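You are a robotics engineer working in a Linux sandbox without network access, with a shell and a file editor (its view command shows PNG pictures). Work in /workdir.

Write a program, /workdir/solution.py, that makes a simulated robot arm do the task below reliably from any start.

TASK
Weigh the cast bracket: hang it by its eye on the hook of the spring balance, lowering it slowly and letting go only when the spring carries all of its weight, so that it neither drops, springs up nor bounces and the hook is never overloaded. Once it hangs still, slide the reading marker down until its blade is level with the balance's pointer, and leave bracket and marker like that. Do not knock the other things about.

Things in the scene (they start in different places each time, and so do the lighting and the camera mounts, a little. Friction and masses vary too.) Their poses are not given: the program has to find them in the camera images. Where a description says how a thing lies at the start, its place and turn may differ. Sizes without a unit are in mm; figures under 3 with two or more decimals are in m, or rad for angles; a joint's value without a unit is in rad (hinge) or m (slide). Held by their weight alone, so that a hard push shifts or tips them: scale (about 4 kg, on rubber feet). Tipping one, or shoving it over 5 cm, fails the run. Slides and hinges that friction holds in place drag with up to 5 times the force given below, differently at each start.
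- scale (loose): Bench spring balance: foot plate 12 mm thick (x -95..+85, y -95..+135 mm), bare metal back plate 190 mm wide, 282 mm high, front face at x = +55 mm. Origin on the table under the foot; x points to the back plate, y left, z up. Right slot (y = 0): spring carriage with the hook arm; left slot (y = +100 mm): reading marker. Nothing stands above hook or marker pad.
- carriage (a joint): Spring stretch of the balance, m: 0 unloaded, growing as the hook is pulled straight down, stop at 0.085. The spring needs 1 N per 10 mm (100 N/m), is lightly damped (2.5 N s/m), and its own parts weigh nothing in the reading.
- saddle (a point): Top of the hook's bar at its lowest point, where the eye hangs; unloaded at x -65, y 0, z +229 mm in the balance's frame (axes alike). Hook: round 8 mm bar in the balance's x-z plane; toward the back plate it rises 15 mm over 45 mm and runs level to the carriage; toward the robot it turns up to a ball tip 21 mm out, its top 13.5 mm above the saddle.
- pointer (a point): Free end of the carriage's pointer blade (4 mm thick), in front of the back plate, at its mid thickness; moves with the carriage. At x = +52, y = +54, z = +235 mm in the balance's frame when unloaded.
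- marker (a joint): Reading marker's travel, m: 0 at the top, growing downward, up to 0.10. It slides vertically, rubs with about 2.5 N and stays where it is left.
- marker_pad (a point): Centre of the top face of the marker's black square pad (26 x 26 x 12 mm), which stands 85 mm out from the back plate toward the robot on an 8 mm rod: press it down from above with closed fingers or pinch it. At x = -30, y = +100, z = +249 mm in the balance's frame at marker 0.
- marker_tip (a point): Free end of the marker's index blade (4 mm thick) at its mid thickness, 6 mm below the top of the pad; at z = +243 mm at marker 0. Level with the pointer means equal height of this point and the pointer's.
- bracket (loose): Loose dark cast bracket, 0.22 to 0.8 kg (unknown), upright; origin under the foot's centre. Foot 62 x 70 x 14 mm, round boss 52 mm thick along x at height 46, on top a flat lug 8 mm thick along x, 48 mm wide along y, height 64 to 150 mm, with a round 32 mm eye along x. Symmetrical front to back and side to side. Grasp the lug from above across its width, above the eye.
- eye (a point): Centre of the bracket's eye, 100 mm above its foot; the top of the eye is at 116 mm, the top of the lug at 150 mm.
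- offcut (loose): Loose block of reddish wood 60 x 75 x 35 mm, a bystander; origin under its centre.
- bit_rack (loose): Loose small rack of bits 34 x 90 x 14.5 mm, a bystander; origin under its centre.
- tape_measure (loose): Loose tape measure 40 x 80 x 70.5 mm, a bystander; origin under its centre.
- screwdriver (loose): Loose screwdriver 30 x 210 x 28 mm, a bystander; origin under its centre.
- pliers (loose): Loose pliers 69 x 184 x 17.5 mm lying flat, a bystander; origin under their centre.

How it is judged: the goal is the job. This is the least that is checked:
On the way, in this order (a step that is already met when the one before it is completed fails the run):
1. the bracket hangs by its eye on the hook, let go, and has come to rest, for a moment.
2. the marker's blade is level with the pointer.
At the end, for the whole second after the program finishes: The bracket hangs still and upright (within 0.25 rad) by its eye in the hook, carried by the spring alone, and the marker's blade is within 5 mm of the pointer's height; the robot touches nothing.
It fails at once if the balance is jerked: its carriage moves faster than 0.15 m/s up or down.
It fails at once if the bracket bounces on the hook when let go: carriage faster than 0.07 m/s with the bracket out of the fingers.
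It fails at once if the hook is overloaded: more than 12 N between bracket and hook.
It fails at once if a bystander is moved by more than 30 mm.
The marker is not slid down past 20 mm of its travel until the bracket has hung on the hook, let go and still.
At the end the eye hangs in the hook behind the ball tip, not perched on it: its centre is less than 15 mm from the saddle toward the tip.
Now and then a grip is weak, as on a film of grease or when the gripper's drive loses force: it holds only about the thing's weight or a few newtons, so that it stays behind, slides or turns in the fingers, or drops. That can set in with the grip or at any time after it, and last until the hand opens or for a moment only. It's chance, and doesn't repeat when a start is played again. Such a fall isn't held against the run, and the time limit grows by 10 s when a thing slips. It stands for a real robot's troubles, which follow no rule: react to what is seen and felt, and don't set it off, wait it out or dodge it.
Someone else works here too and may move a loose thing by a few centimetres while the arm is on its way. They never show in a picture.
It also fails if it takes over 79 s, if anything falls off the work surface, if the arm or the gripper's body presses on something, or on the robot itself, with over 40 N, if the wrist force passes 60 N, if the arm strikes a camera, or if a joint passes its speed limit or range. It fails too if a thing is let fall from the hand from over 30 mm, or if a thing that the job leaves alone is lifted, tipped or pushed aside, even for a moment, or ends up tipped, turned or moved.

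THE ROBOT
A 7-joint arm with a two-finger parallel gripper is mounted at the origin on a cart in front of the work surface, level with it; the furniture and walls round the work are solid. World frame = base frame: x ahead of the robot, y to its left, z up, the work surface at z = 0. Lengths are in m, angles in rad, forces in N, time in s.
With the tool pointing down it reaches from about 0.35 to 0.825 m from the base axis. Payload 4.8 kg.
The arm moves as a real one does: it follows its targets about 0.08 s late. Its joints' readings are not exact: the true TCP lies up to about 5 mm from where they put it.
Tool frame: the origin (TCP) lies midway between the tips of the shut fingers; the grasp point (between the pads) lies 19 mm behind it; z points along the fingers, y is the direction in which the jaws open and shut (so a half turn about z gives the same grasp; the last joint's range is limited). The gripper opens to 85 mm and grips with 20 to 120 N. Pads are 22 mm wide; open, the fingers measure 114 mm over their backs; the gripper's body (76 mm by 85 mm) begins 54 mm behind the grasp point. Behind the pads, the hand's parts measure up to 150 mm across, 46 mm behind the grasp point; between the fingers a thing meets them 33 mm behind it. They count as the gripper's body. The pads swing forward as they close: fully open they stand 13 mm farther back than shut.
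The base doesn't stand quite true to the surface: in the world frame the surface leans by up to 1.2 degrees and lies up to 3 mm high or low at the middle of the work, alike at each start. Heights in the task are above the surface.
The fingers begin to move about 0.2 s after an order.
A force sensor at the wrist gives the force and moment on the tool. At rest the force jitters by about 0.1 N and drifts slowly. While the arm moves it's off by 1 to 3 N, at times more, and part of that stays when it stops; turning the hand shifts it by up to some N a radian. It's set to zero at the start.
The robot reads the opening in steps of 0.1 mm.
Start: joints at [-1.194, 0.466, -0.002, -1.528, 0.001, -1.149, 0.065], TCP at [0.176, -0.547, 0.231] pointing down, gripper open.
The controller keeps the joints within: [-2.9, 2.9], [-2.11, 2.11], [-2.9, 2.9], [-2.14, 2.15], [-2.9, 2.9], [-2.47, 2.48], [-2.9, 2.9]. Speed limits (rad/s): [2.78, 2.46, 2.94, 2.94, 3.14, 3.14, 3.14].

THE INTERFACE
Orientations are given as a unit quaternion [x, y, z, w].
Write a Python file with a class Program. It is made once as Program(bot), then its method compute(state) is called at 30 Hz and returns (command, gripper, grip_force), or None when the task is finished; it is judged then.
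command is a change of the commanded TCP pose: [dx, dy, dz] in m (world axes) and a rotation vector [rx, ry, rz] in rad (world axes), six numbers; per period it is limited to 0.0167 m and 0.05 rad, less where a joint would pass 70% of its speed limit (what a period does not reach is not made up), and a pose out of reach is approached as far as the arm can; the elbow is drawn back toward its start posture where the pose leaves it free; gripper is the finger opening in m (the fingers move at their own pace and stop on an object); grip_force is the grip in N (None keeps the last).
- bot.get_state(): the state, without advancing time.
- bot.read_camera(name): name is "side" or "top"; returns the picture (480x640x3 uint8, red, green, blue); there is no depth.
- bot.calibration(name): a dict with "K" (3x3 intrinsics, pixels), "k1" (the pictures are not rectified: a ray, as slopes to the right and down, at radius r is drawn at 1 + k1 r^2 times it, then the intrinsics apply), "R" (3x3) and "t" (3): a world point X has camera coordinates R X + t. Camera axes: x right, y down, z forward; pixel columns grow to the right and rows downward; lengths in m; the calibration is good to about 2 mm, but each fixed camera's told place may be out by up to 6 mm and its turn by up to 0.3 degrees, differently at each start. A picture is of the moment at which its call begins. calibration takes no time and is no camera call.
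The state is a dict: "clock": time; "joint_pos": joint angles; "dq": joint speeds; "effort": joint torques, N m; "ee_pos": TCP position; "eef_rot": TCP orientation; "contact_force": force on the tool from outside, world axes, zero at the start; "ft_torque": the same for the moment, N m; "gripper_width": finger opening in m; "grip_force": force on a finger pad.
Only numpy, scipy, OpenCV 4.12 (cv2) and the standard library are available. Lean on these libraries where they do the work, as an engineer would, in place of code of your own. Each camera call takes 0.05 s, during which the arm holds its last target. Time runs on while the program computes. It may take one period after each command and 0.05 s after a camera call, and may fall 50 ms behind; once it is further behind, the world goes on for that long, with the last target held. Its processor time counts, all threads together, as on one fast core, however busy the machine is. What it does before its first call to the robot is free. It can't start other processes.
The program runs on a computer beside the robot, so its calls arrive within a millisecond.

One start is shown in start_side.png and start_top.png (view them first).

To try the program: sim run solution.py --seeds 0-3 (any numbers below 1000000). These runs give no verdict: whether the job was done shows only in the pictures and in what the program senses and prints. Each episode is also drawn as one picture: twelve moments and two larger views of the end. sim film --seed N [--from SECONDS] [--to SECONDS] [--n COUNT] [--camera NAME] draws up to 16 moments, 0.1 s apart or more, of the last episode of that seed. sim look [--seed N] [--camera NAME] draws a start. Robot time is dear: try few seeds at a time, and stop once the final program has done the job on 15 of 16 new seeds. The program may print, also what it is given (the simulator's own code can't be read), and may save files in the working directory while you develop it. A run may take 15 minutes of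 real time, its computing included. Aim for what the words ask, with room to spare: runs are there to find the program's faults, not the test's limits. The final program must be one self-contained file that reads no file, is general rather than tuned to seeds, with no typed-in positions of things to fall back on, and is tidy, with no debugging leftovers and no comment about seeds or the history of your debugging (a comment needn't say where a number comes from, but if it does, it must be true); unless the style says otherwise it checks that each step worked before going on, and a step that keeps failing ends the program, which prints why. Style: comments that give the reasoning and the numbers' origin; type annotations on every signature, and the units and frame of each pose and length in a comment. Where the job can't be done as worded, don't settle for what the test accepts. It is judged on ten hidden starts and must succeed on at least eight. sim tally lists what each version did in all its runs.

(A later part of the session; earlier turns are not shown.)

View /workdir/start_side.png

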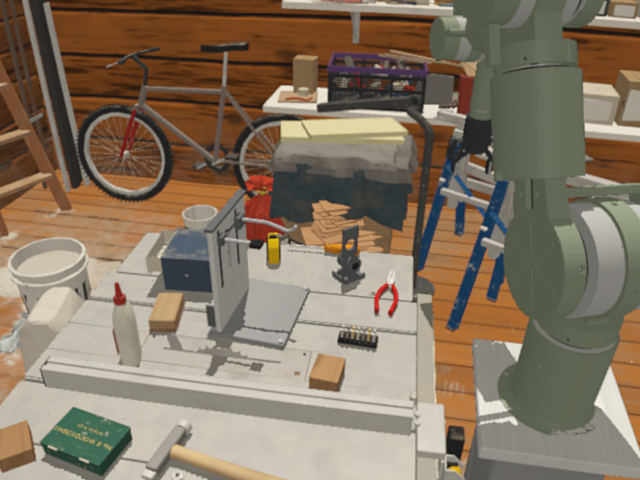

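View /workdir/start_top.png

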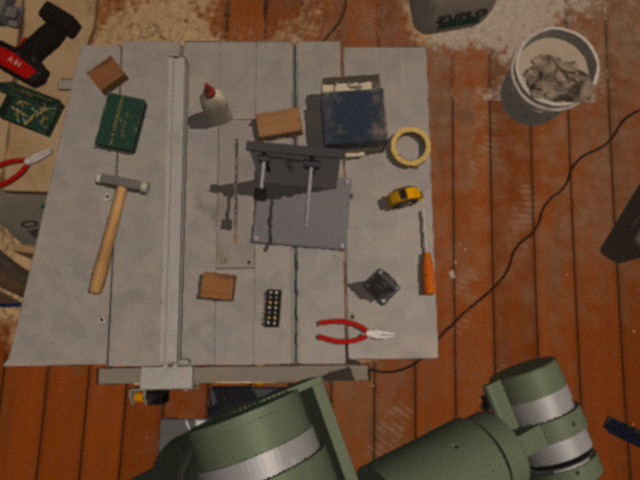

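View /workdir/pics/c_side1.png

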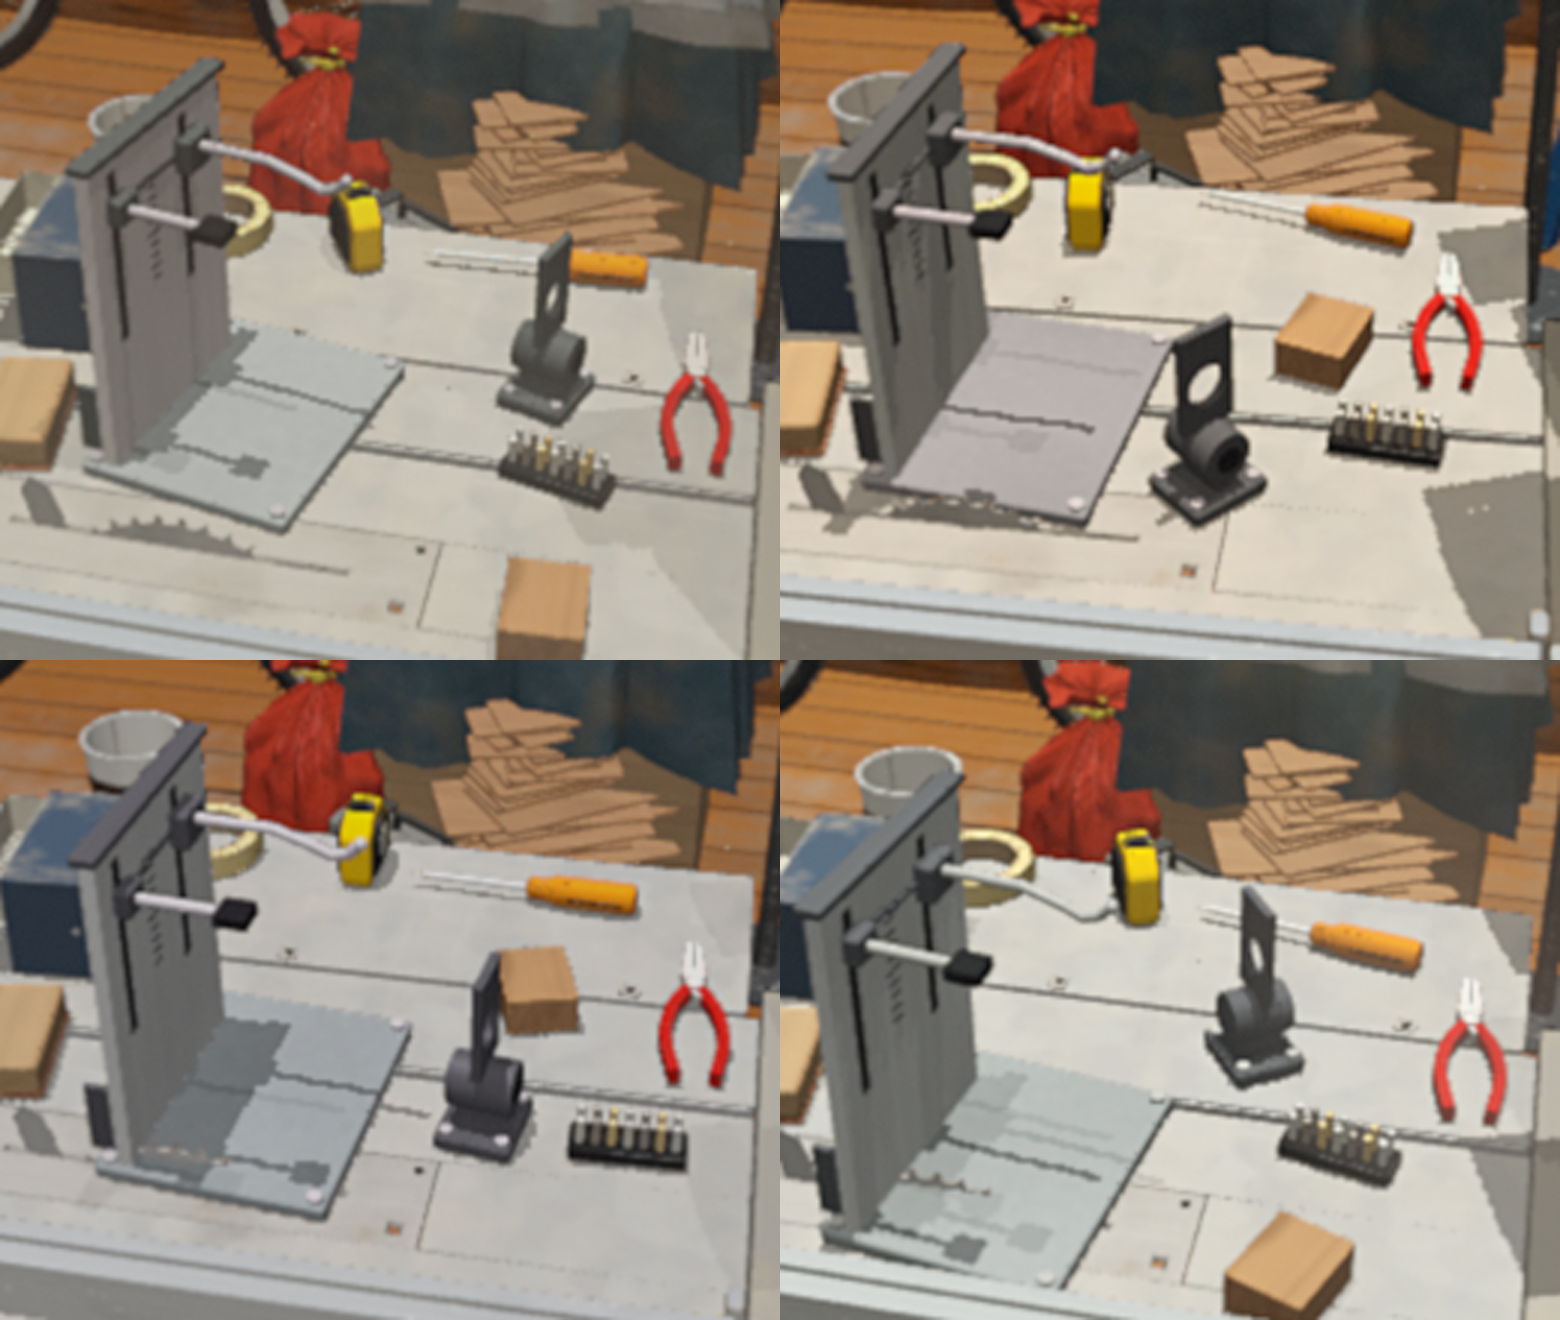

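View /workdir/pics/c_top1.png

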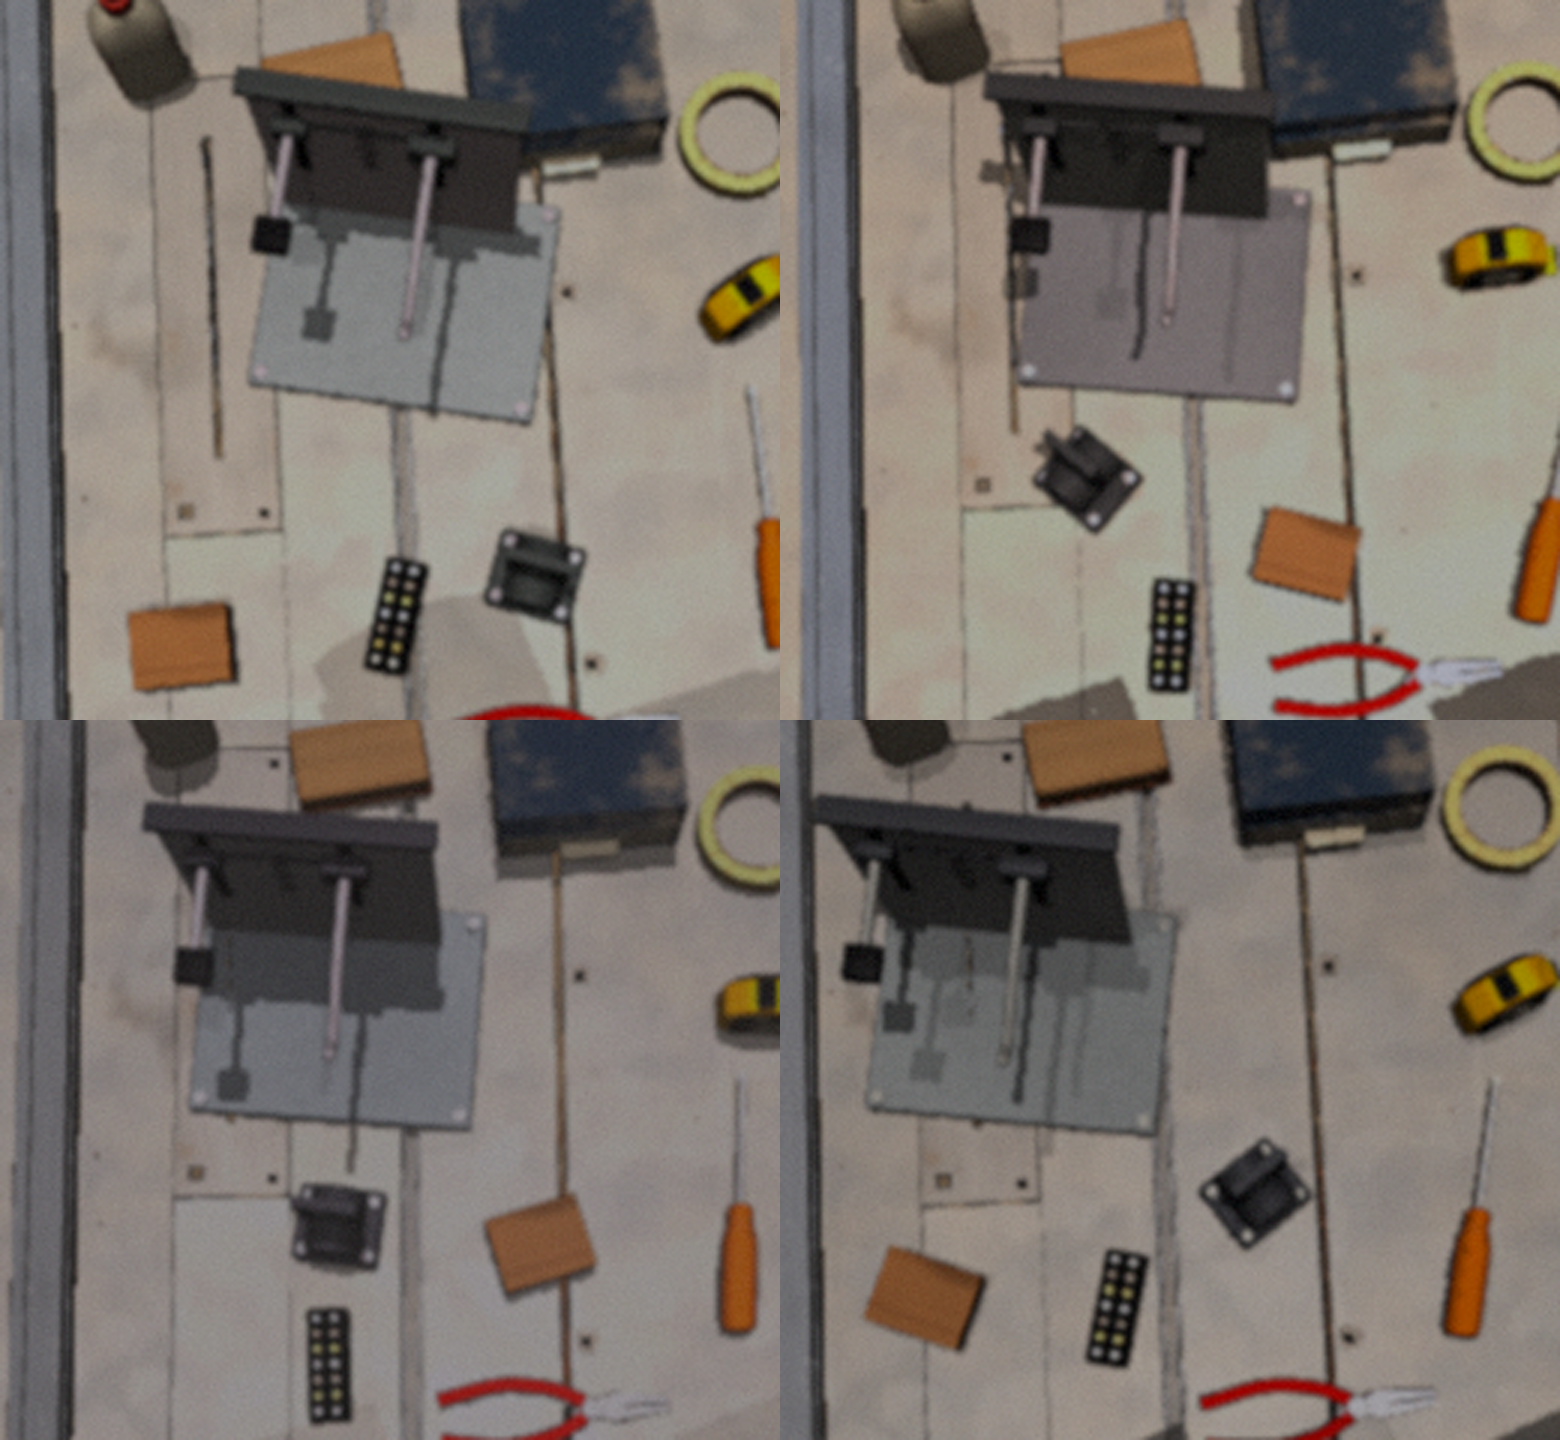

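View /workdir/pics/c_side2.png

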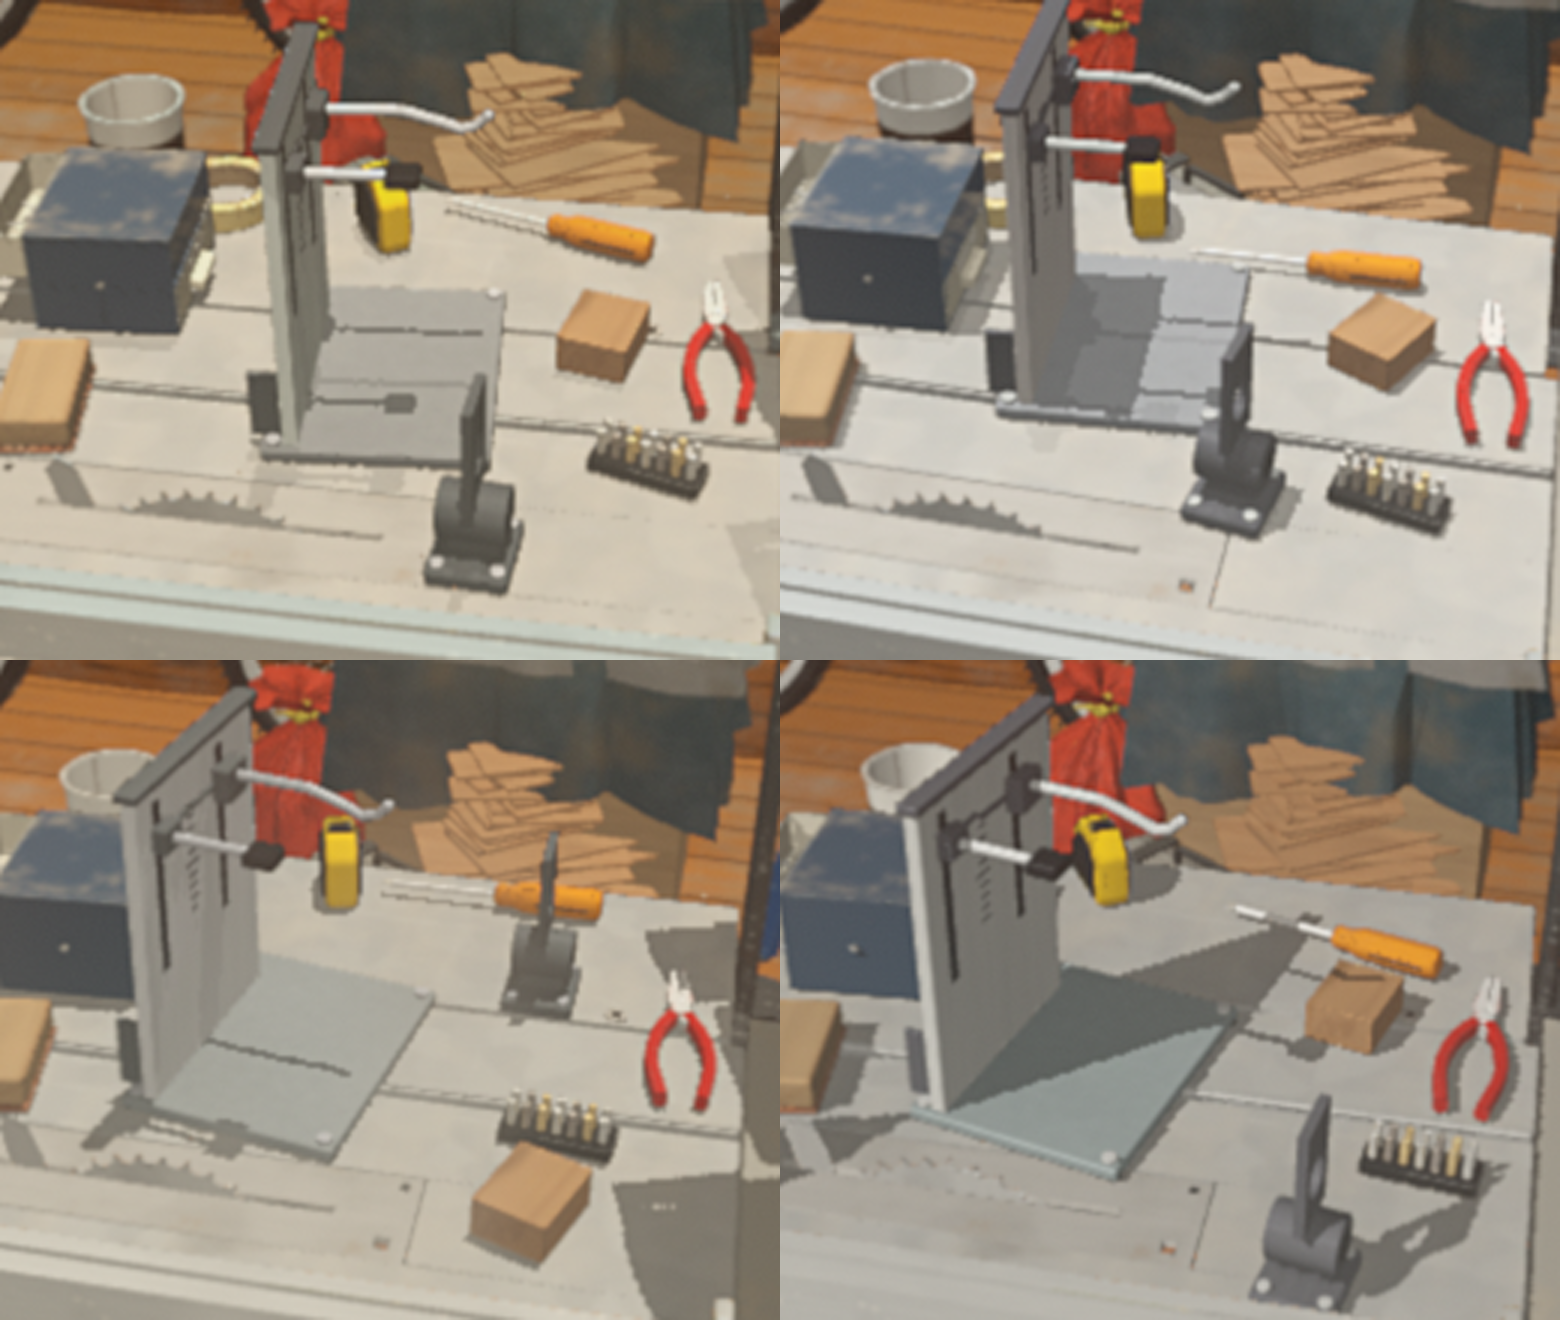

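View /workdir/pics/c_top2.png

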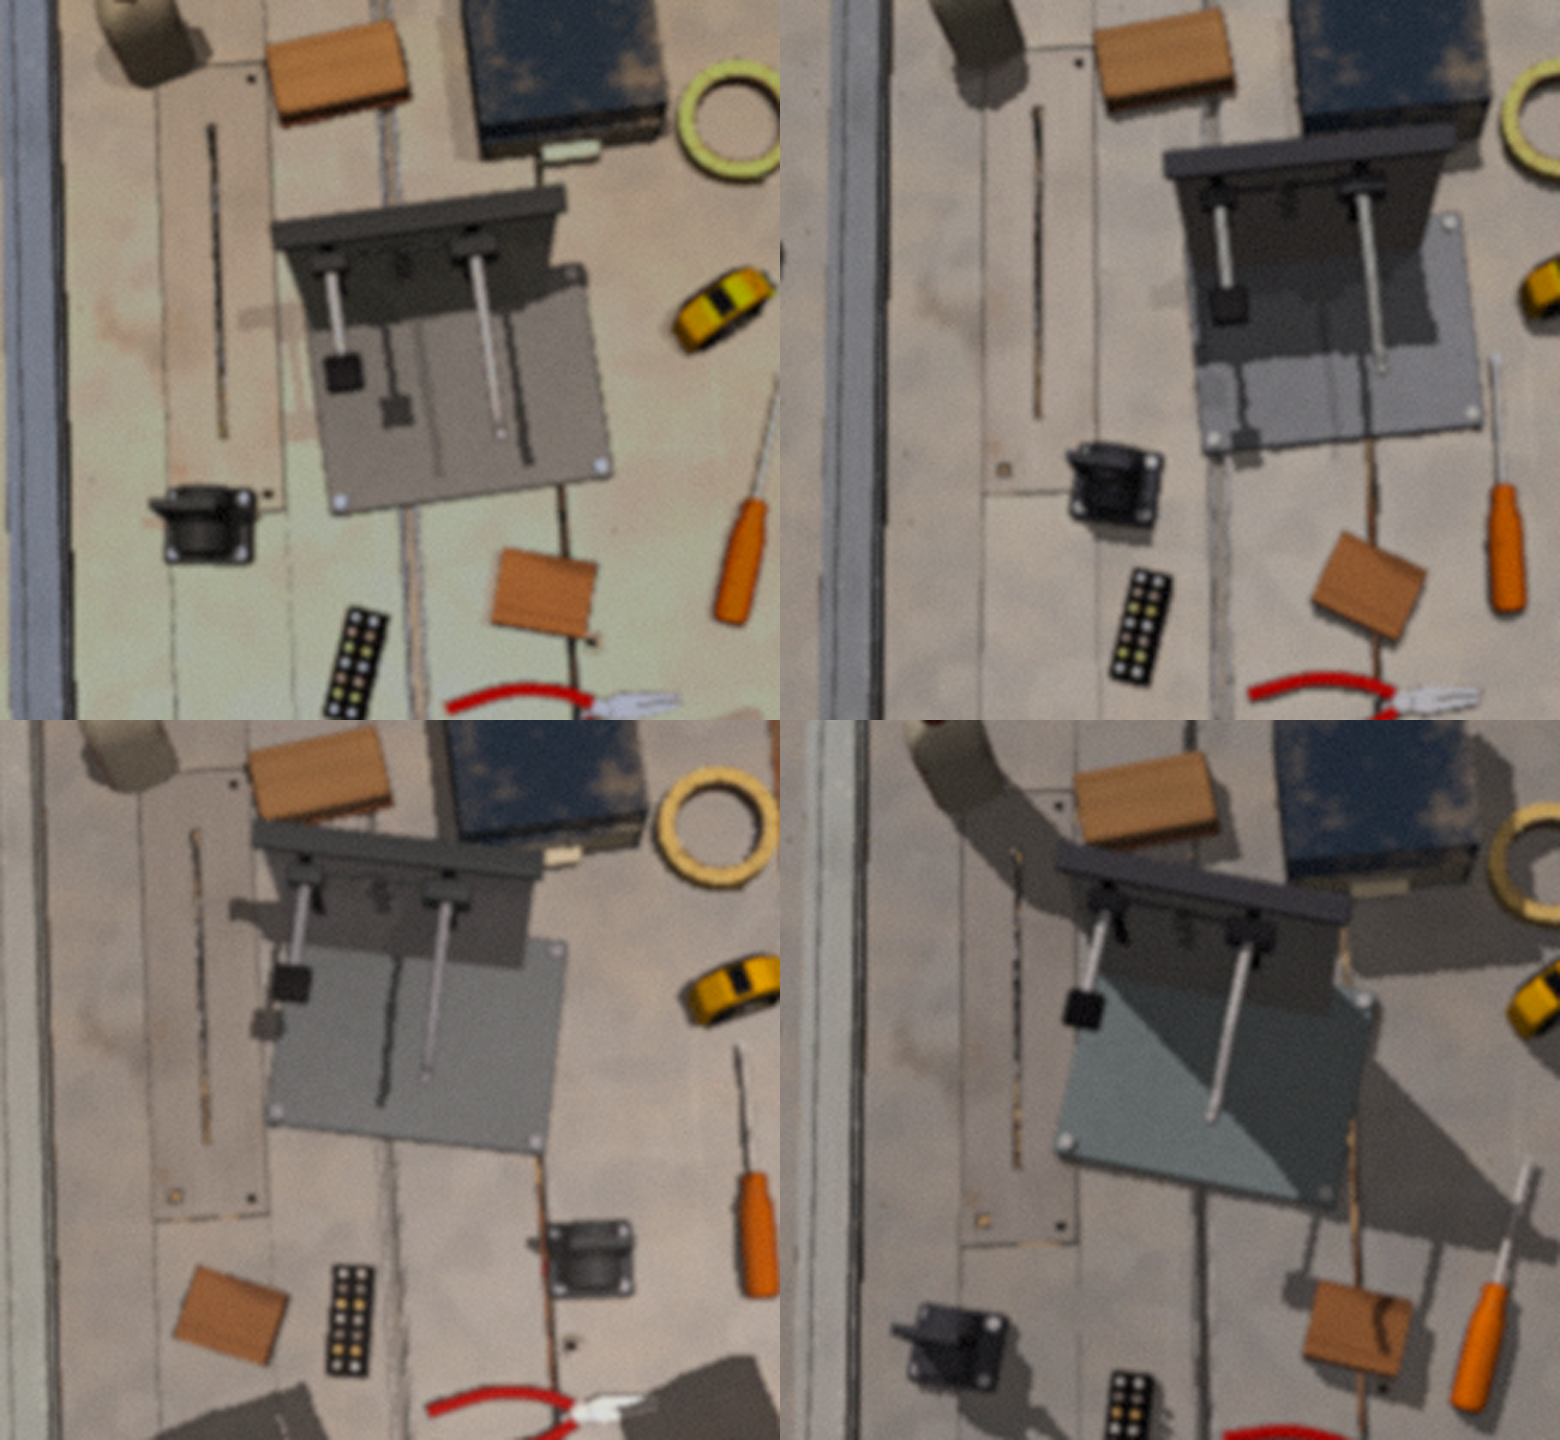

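```bash
cd /workdir; cat > dev/tri.py <<'E'
import pickle,numpy as np,cv2
from scipy.optimize import least_squares
def proj(c,X):
    p=np.asarray(X)@c['R'].T+c['t']; s=p[...,:2]/p[...,2:]
    s=s*(1+c['k1']*(s**2).sum(-1,keepdims=True))
    return s*c['K'][0,0]+c['K'][:2,2]
for s in range(14):
    d=pickle.load(open(f'data/s{s}.pkl','rb'))
    print(s,[np.round(-d[c+'_cal']['R'].T@d[c+'_cal']['t'],3) for c in('side','top')], [np.std(d[c][0].astype(float)-d[c][1])/1.41 for c in ('side','top')])
d=pickle.load(open('data/s2.pkl','rb'))
a=cv2.resize(np.mean(d['side'],0).astype(np.uint8)[170:340,205:345,::-1],None,fx=7,fy=7,interpolation=cv2.INTER_CUBIC)
b=cv2.resize((255*(np.mean(d['top'],0)/255)**.6).astype(np.uint8)[120:290,255:395,::-1],None,fx=7,fy=7,interpolation=cv2.INTER_CUBIC)
cv2.imwrite('pics/z.png',np.hstack([a,b]))
E
python3 dev/tri.py
```

View /workdir/pics/z.png

```text
0 [array([0.31 , 0.899, 0.856]), array([ 0.362, -0.188,  1.462])] [np.float64(0.8891720106395918), np.float64(3.188649216099799)]
1 [array([0.328, 0.904, 0.879]), array([ 0.362, -0.199,  1.458])] [np.float64(0.8807959009501363), np.float64(3.211049431293525)]
2 [array([0.333, 0.899, 0.874]), array([ 0.348, -0.206,  1.487])] [np.float64(0.8561115502681308), np.float64(3.1645013943097724)]
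3 [array([0.31 , 0.897, 0.871]), array([ 0.363, -0.207,  1.482])] [np.float64(0.9392072147401495), np.float64(3.209354420147056)]
4 [array([0.317, 0.906, 0.88 ]), array([ 0.364, -0.2  ,  1.455])] [np.float64(0.9192739527663316), np.float64(3.1830269172518713)]
5 [array([0.339, 0.894, 0.865]), array([ 0.339, -0.2  ,  1.485])] [np.float64(0.995643349023522), np.float64(3.2041474999909108)]
6 [array([0.313, 0.894, 0.88 ]), array([ 0.346, -0.219,  1.486])] [np.float64(0.9413498028861425), np.float64(3.291681102347351)]
7 [array([0.312, 0.88 , 0.85 ]), array([ 0.363, -0.19 ,  1.455])] [np.float64(0.8941426181907509), np.float64(3.311407860188528)]
8 [array([0.339, 0.907, 0.872]), array([ 0.337, -0.194,  1.477])] [np.float64(0.8557334959051733), np.float64(3.1658447887294625)]
9 [array([0.329, 0.88 , 0.862]), array([ 0.336, -0.205,  1.482])] [np.float64(0.8319128569110222), np.float64(3.2122123841227057)]
10 [array([0.325, 0.92 , 0.856]), array([ 0.351, -0.204,  1.488])] [np.float64(0.8076442886420903), np.float64(3.123301387341857)]
11 [array([0.316, 0.897, 0.861]), array([ 0.339, -0.202,  1.456])] [np.float64(0.8303119329197154), np.float64(3.170890750263926)]
12 [array([0.333, 0.888, 0.875]), array([ 0.343, -0.208,  1.488])] [np.float64(0.9297151284247526), np.float64(3.202743420816655)]
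13 [array([0.337, 0.882, 0.86 ]), array([ 0.362, -0.214,  1.464])] [np.float64(0.869697401617904), np.float64(3.1566735375453545)]
```

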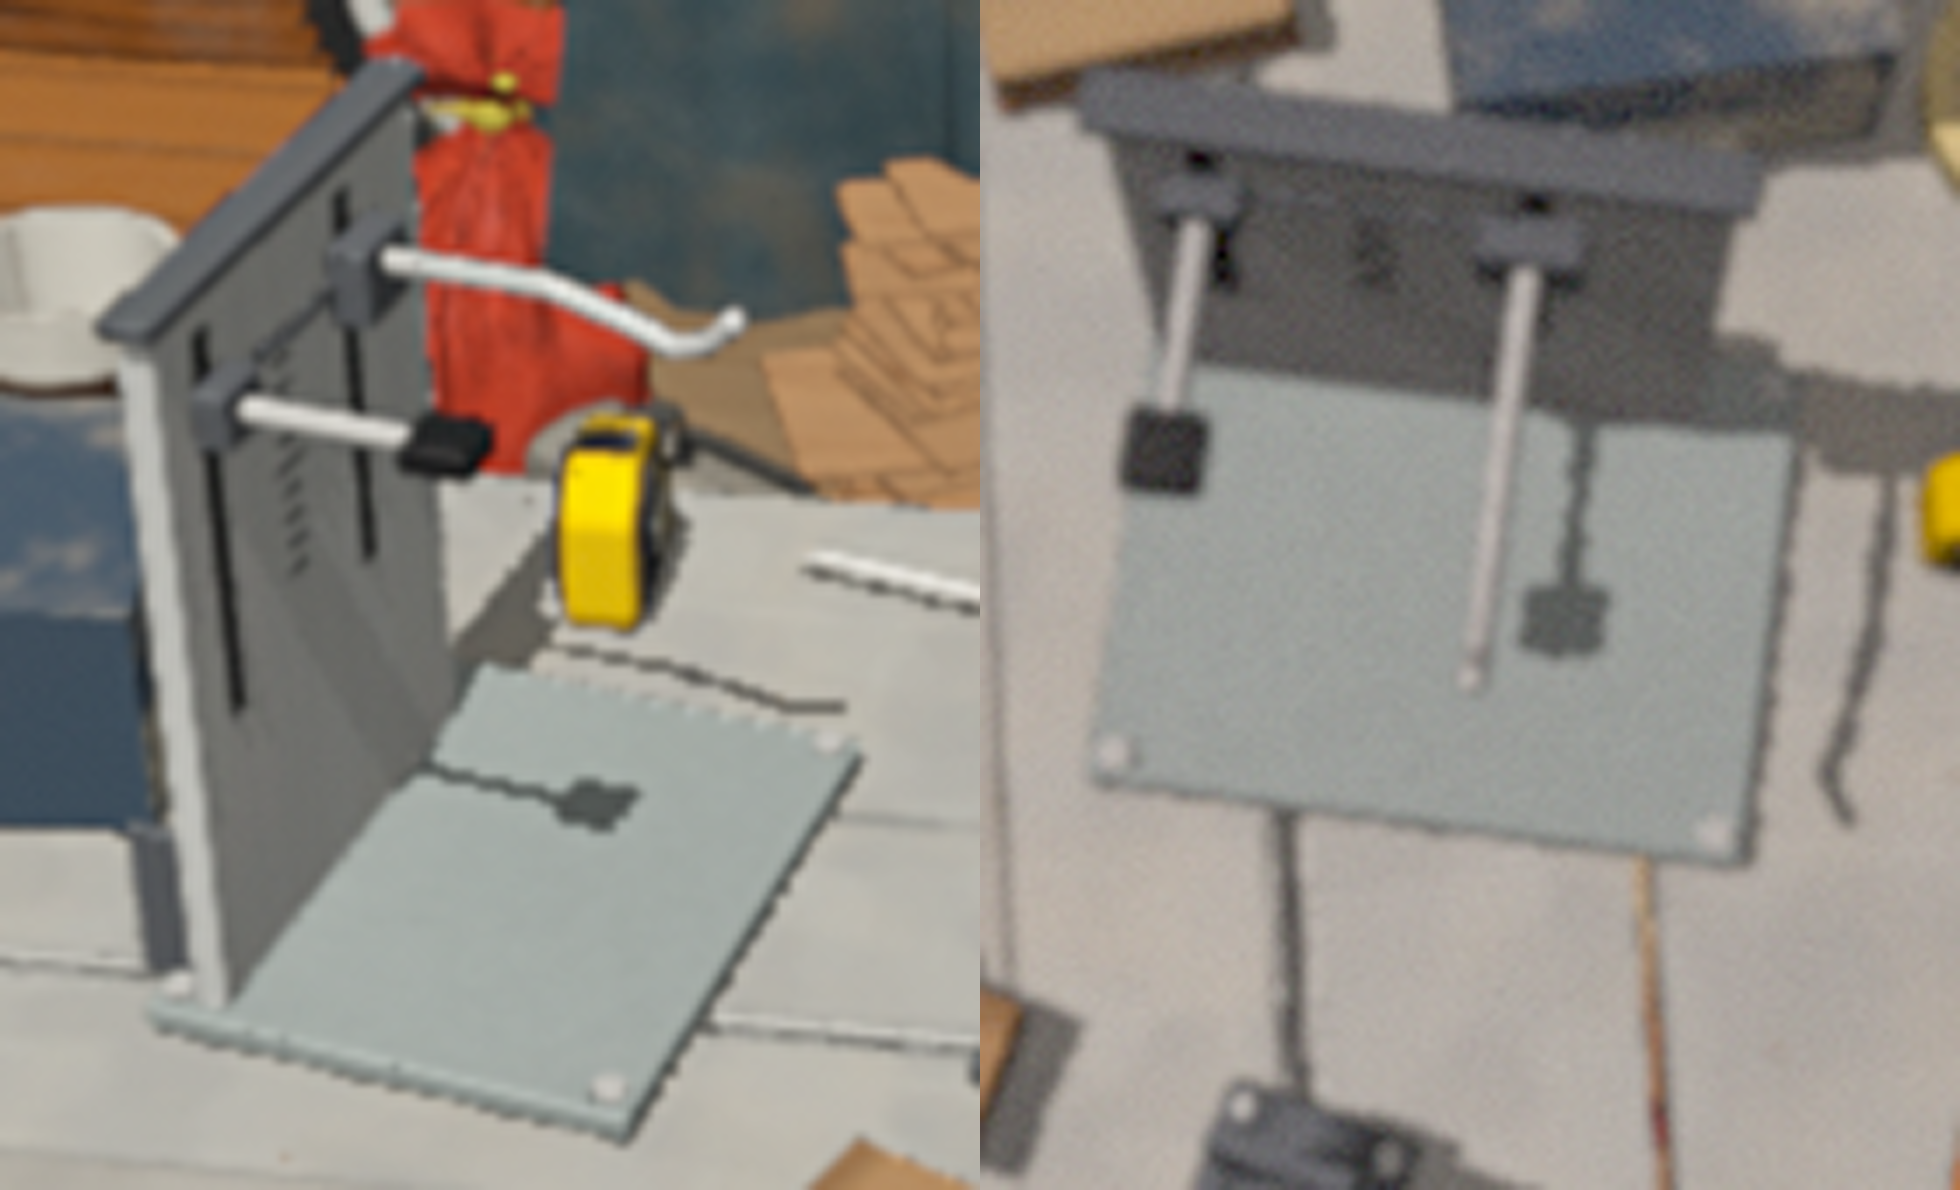

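```bash
cd /workdir; cat > dev/tri.py <<'E'
import pickle,numpy as np,cv2
from scipy.optimize import least_squares
from scipy.spatial.transform import Rotation as Rot
np.set_printoptions(precision=1,suppress=True)
def proj(c,X):
    p=np.asarray(X)@c['R'].T+c['t']; s=p[...,:2]/p[...,2:]
    s=s*(1+c['k1']*(s**2).sum(-1,keepdims=True))
    return s*c['K'][0,0]+c['K'][:2,2]
d=pickle.load(open('data/s2.pkl','rb'))
S=lambda u,v:np.array([u/7-.43+205,v/7-.43+170]); T=lambda u,v:np.array([(u-980)/7-.43+255,v/7-.43+120])
known=[((-95,135,12),S(628,1118),T(1090,775)),((-95,-95,12),S(860,745),T(1748,858)),((-30,100,249),S(450,438),T(1165,448)),((-86,0,237),S(734,322),T(1470,678)),((85,135,12),S(148,1005),None)]
P={}
for i,c in enumerate(('side','top')):
    f=lambda p:np.concatenate([proj(d[c+'_cal'],Rot.from_rotvec(p[3:]).apply(np.array(k[0])/1e3)+p[:3])-k[1+i] for k in known if k[1+i] is not None]+[p[3:5]*30,[p[2]*100]])
    r=least_squares(f,[.6,0,0,0,0,0]);P[c]=r.x;print(c,r.x*1e3,r.fun)
def pr(c,X): return proj(d[c+'_cal'],Rot.from_rotvec(P[c][3:]).apply(X/1e3)+P[c][:3])
for n,a,b in [('capFL',S(150,328),T(1080,125)),('capBL',S(100,325),T(1085,72)),('capFR',S(424,65),T(1755,212)),('capBR',S(385,60),T(1762,155)),('slotLtop',S(202,328),T(1200,150)),('slotLbot',S(238,712),T(1228,285)),('slotRtop',S(340,188),T(1535,200)),('rod0',S(240,408),T(1195,220)),('hook0',S(384,260),T(1525,268)),('plateFLbot',S(228,1005),T(1170,365))]:
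    r=least_squares(lambda X:np.r_[pr('side',X)-a,pr('top',X)-b],[0,0,100.]);print(n,r.x,r.fun)
for n,a,ax,val in [('slotRbot',S(370,560),1,0),('knee',S(545,283),1,0),('low',S(680,347),1,0),('up',S(712,338),1,0),('plateBLbot',S(200,1005),2,12),('plateFRbot',S(455,690),2,12)]:
    r=least_squares(lambda X:np.r_[pr('side',X)-a,X[ax]-val],[0,0,100.]);print(n,r.x)
ims=[]
for s,(x,y) in [(5,(310,295)),(2,(360,305)),(8,(328,330)),(7,(327,277))]:
    d=pickle.load(open(f'data/s{s}.pkl','rb'))
    ims.append(cv2.resize((255*(np.mean(d['side'],0)/255)**.6).astype(np.uint8)[y-25+(0 if s!=5 else -5):y+55+(0 if s!=5 else -5),x-25:x+25,::-1],None,fx=9,fy=9,interpolation=cv2.INTER_CUBIC))
cv2.imwrite('pics/z.png',np.hstack(ims))
E
python3 dev/tri.py
```

View /workdir/pics/z.png

```text
side [ 665.1 -216.1  -10.5   -6.5    3.7 -153.4] [ 0.3  0.8  0.2 -1.2 -0.1 -1.8  0.1  1.7 -0.4  0.3 -0.2  0.1 -1.1]
top [ 663.8 -218.3   -1.4   -1.5    1.1 -158.2] [ 0.2  0.  -0.2 -0.  -0.5 -0.3  0.5  0.3 -0.   0.  -0.1]
capFL [ 52.7 132.4 286.2] [ 0.  0. -0. -0.]
capBL [ 69.3 133.5 284.7] [ 0.1  0.  -0.  -0.1]
capFR [ 52.3 -64.8 282.5] [-0.1 -0.   0.   0.1]
capBR [ 68.7 -65.1 282.1] [-0.7 -0.2  0.1  0.6]
slotLtop [ 54.9  98.9 267.5] [-0.2 -0.1  0.   0.2]
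slotLbot [ 55.8 100.4 120.3] [-0. -0.  0.  0.]
slotRtop [ 53.4  -0.4 266.8] [ 0.3  0.1 -0.1 -0.3]
rod0 [ 42.1 100.7 241.4] [ 0.2  0.1 -0.  -0.2]
hook0 [ 39.2   0.6 242.6] [ 0.1  0.  -0.  -0.1]
plateFLbot [ 54.6 128.1  15.6] [ 0.6  0.2 -0.1 -0.7]
slotRbot [ 54.7   0.  118.6]
knee [-19.1  -0.  244. ]
low [-66.6  -0.  228.4]
up [-78.   -0.  233.9]
plateBLbot [ 67.7 127.5  12. ]
plateFRbot [ 61.8 -72.9  12. ]
```

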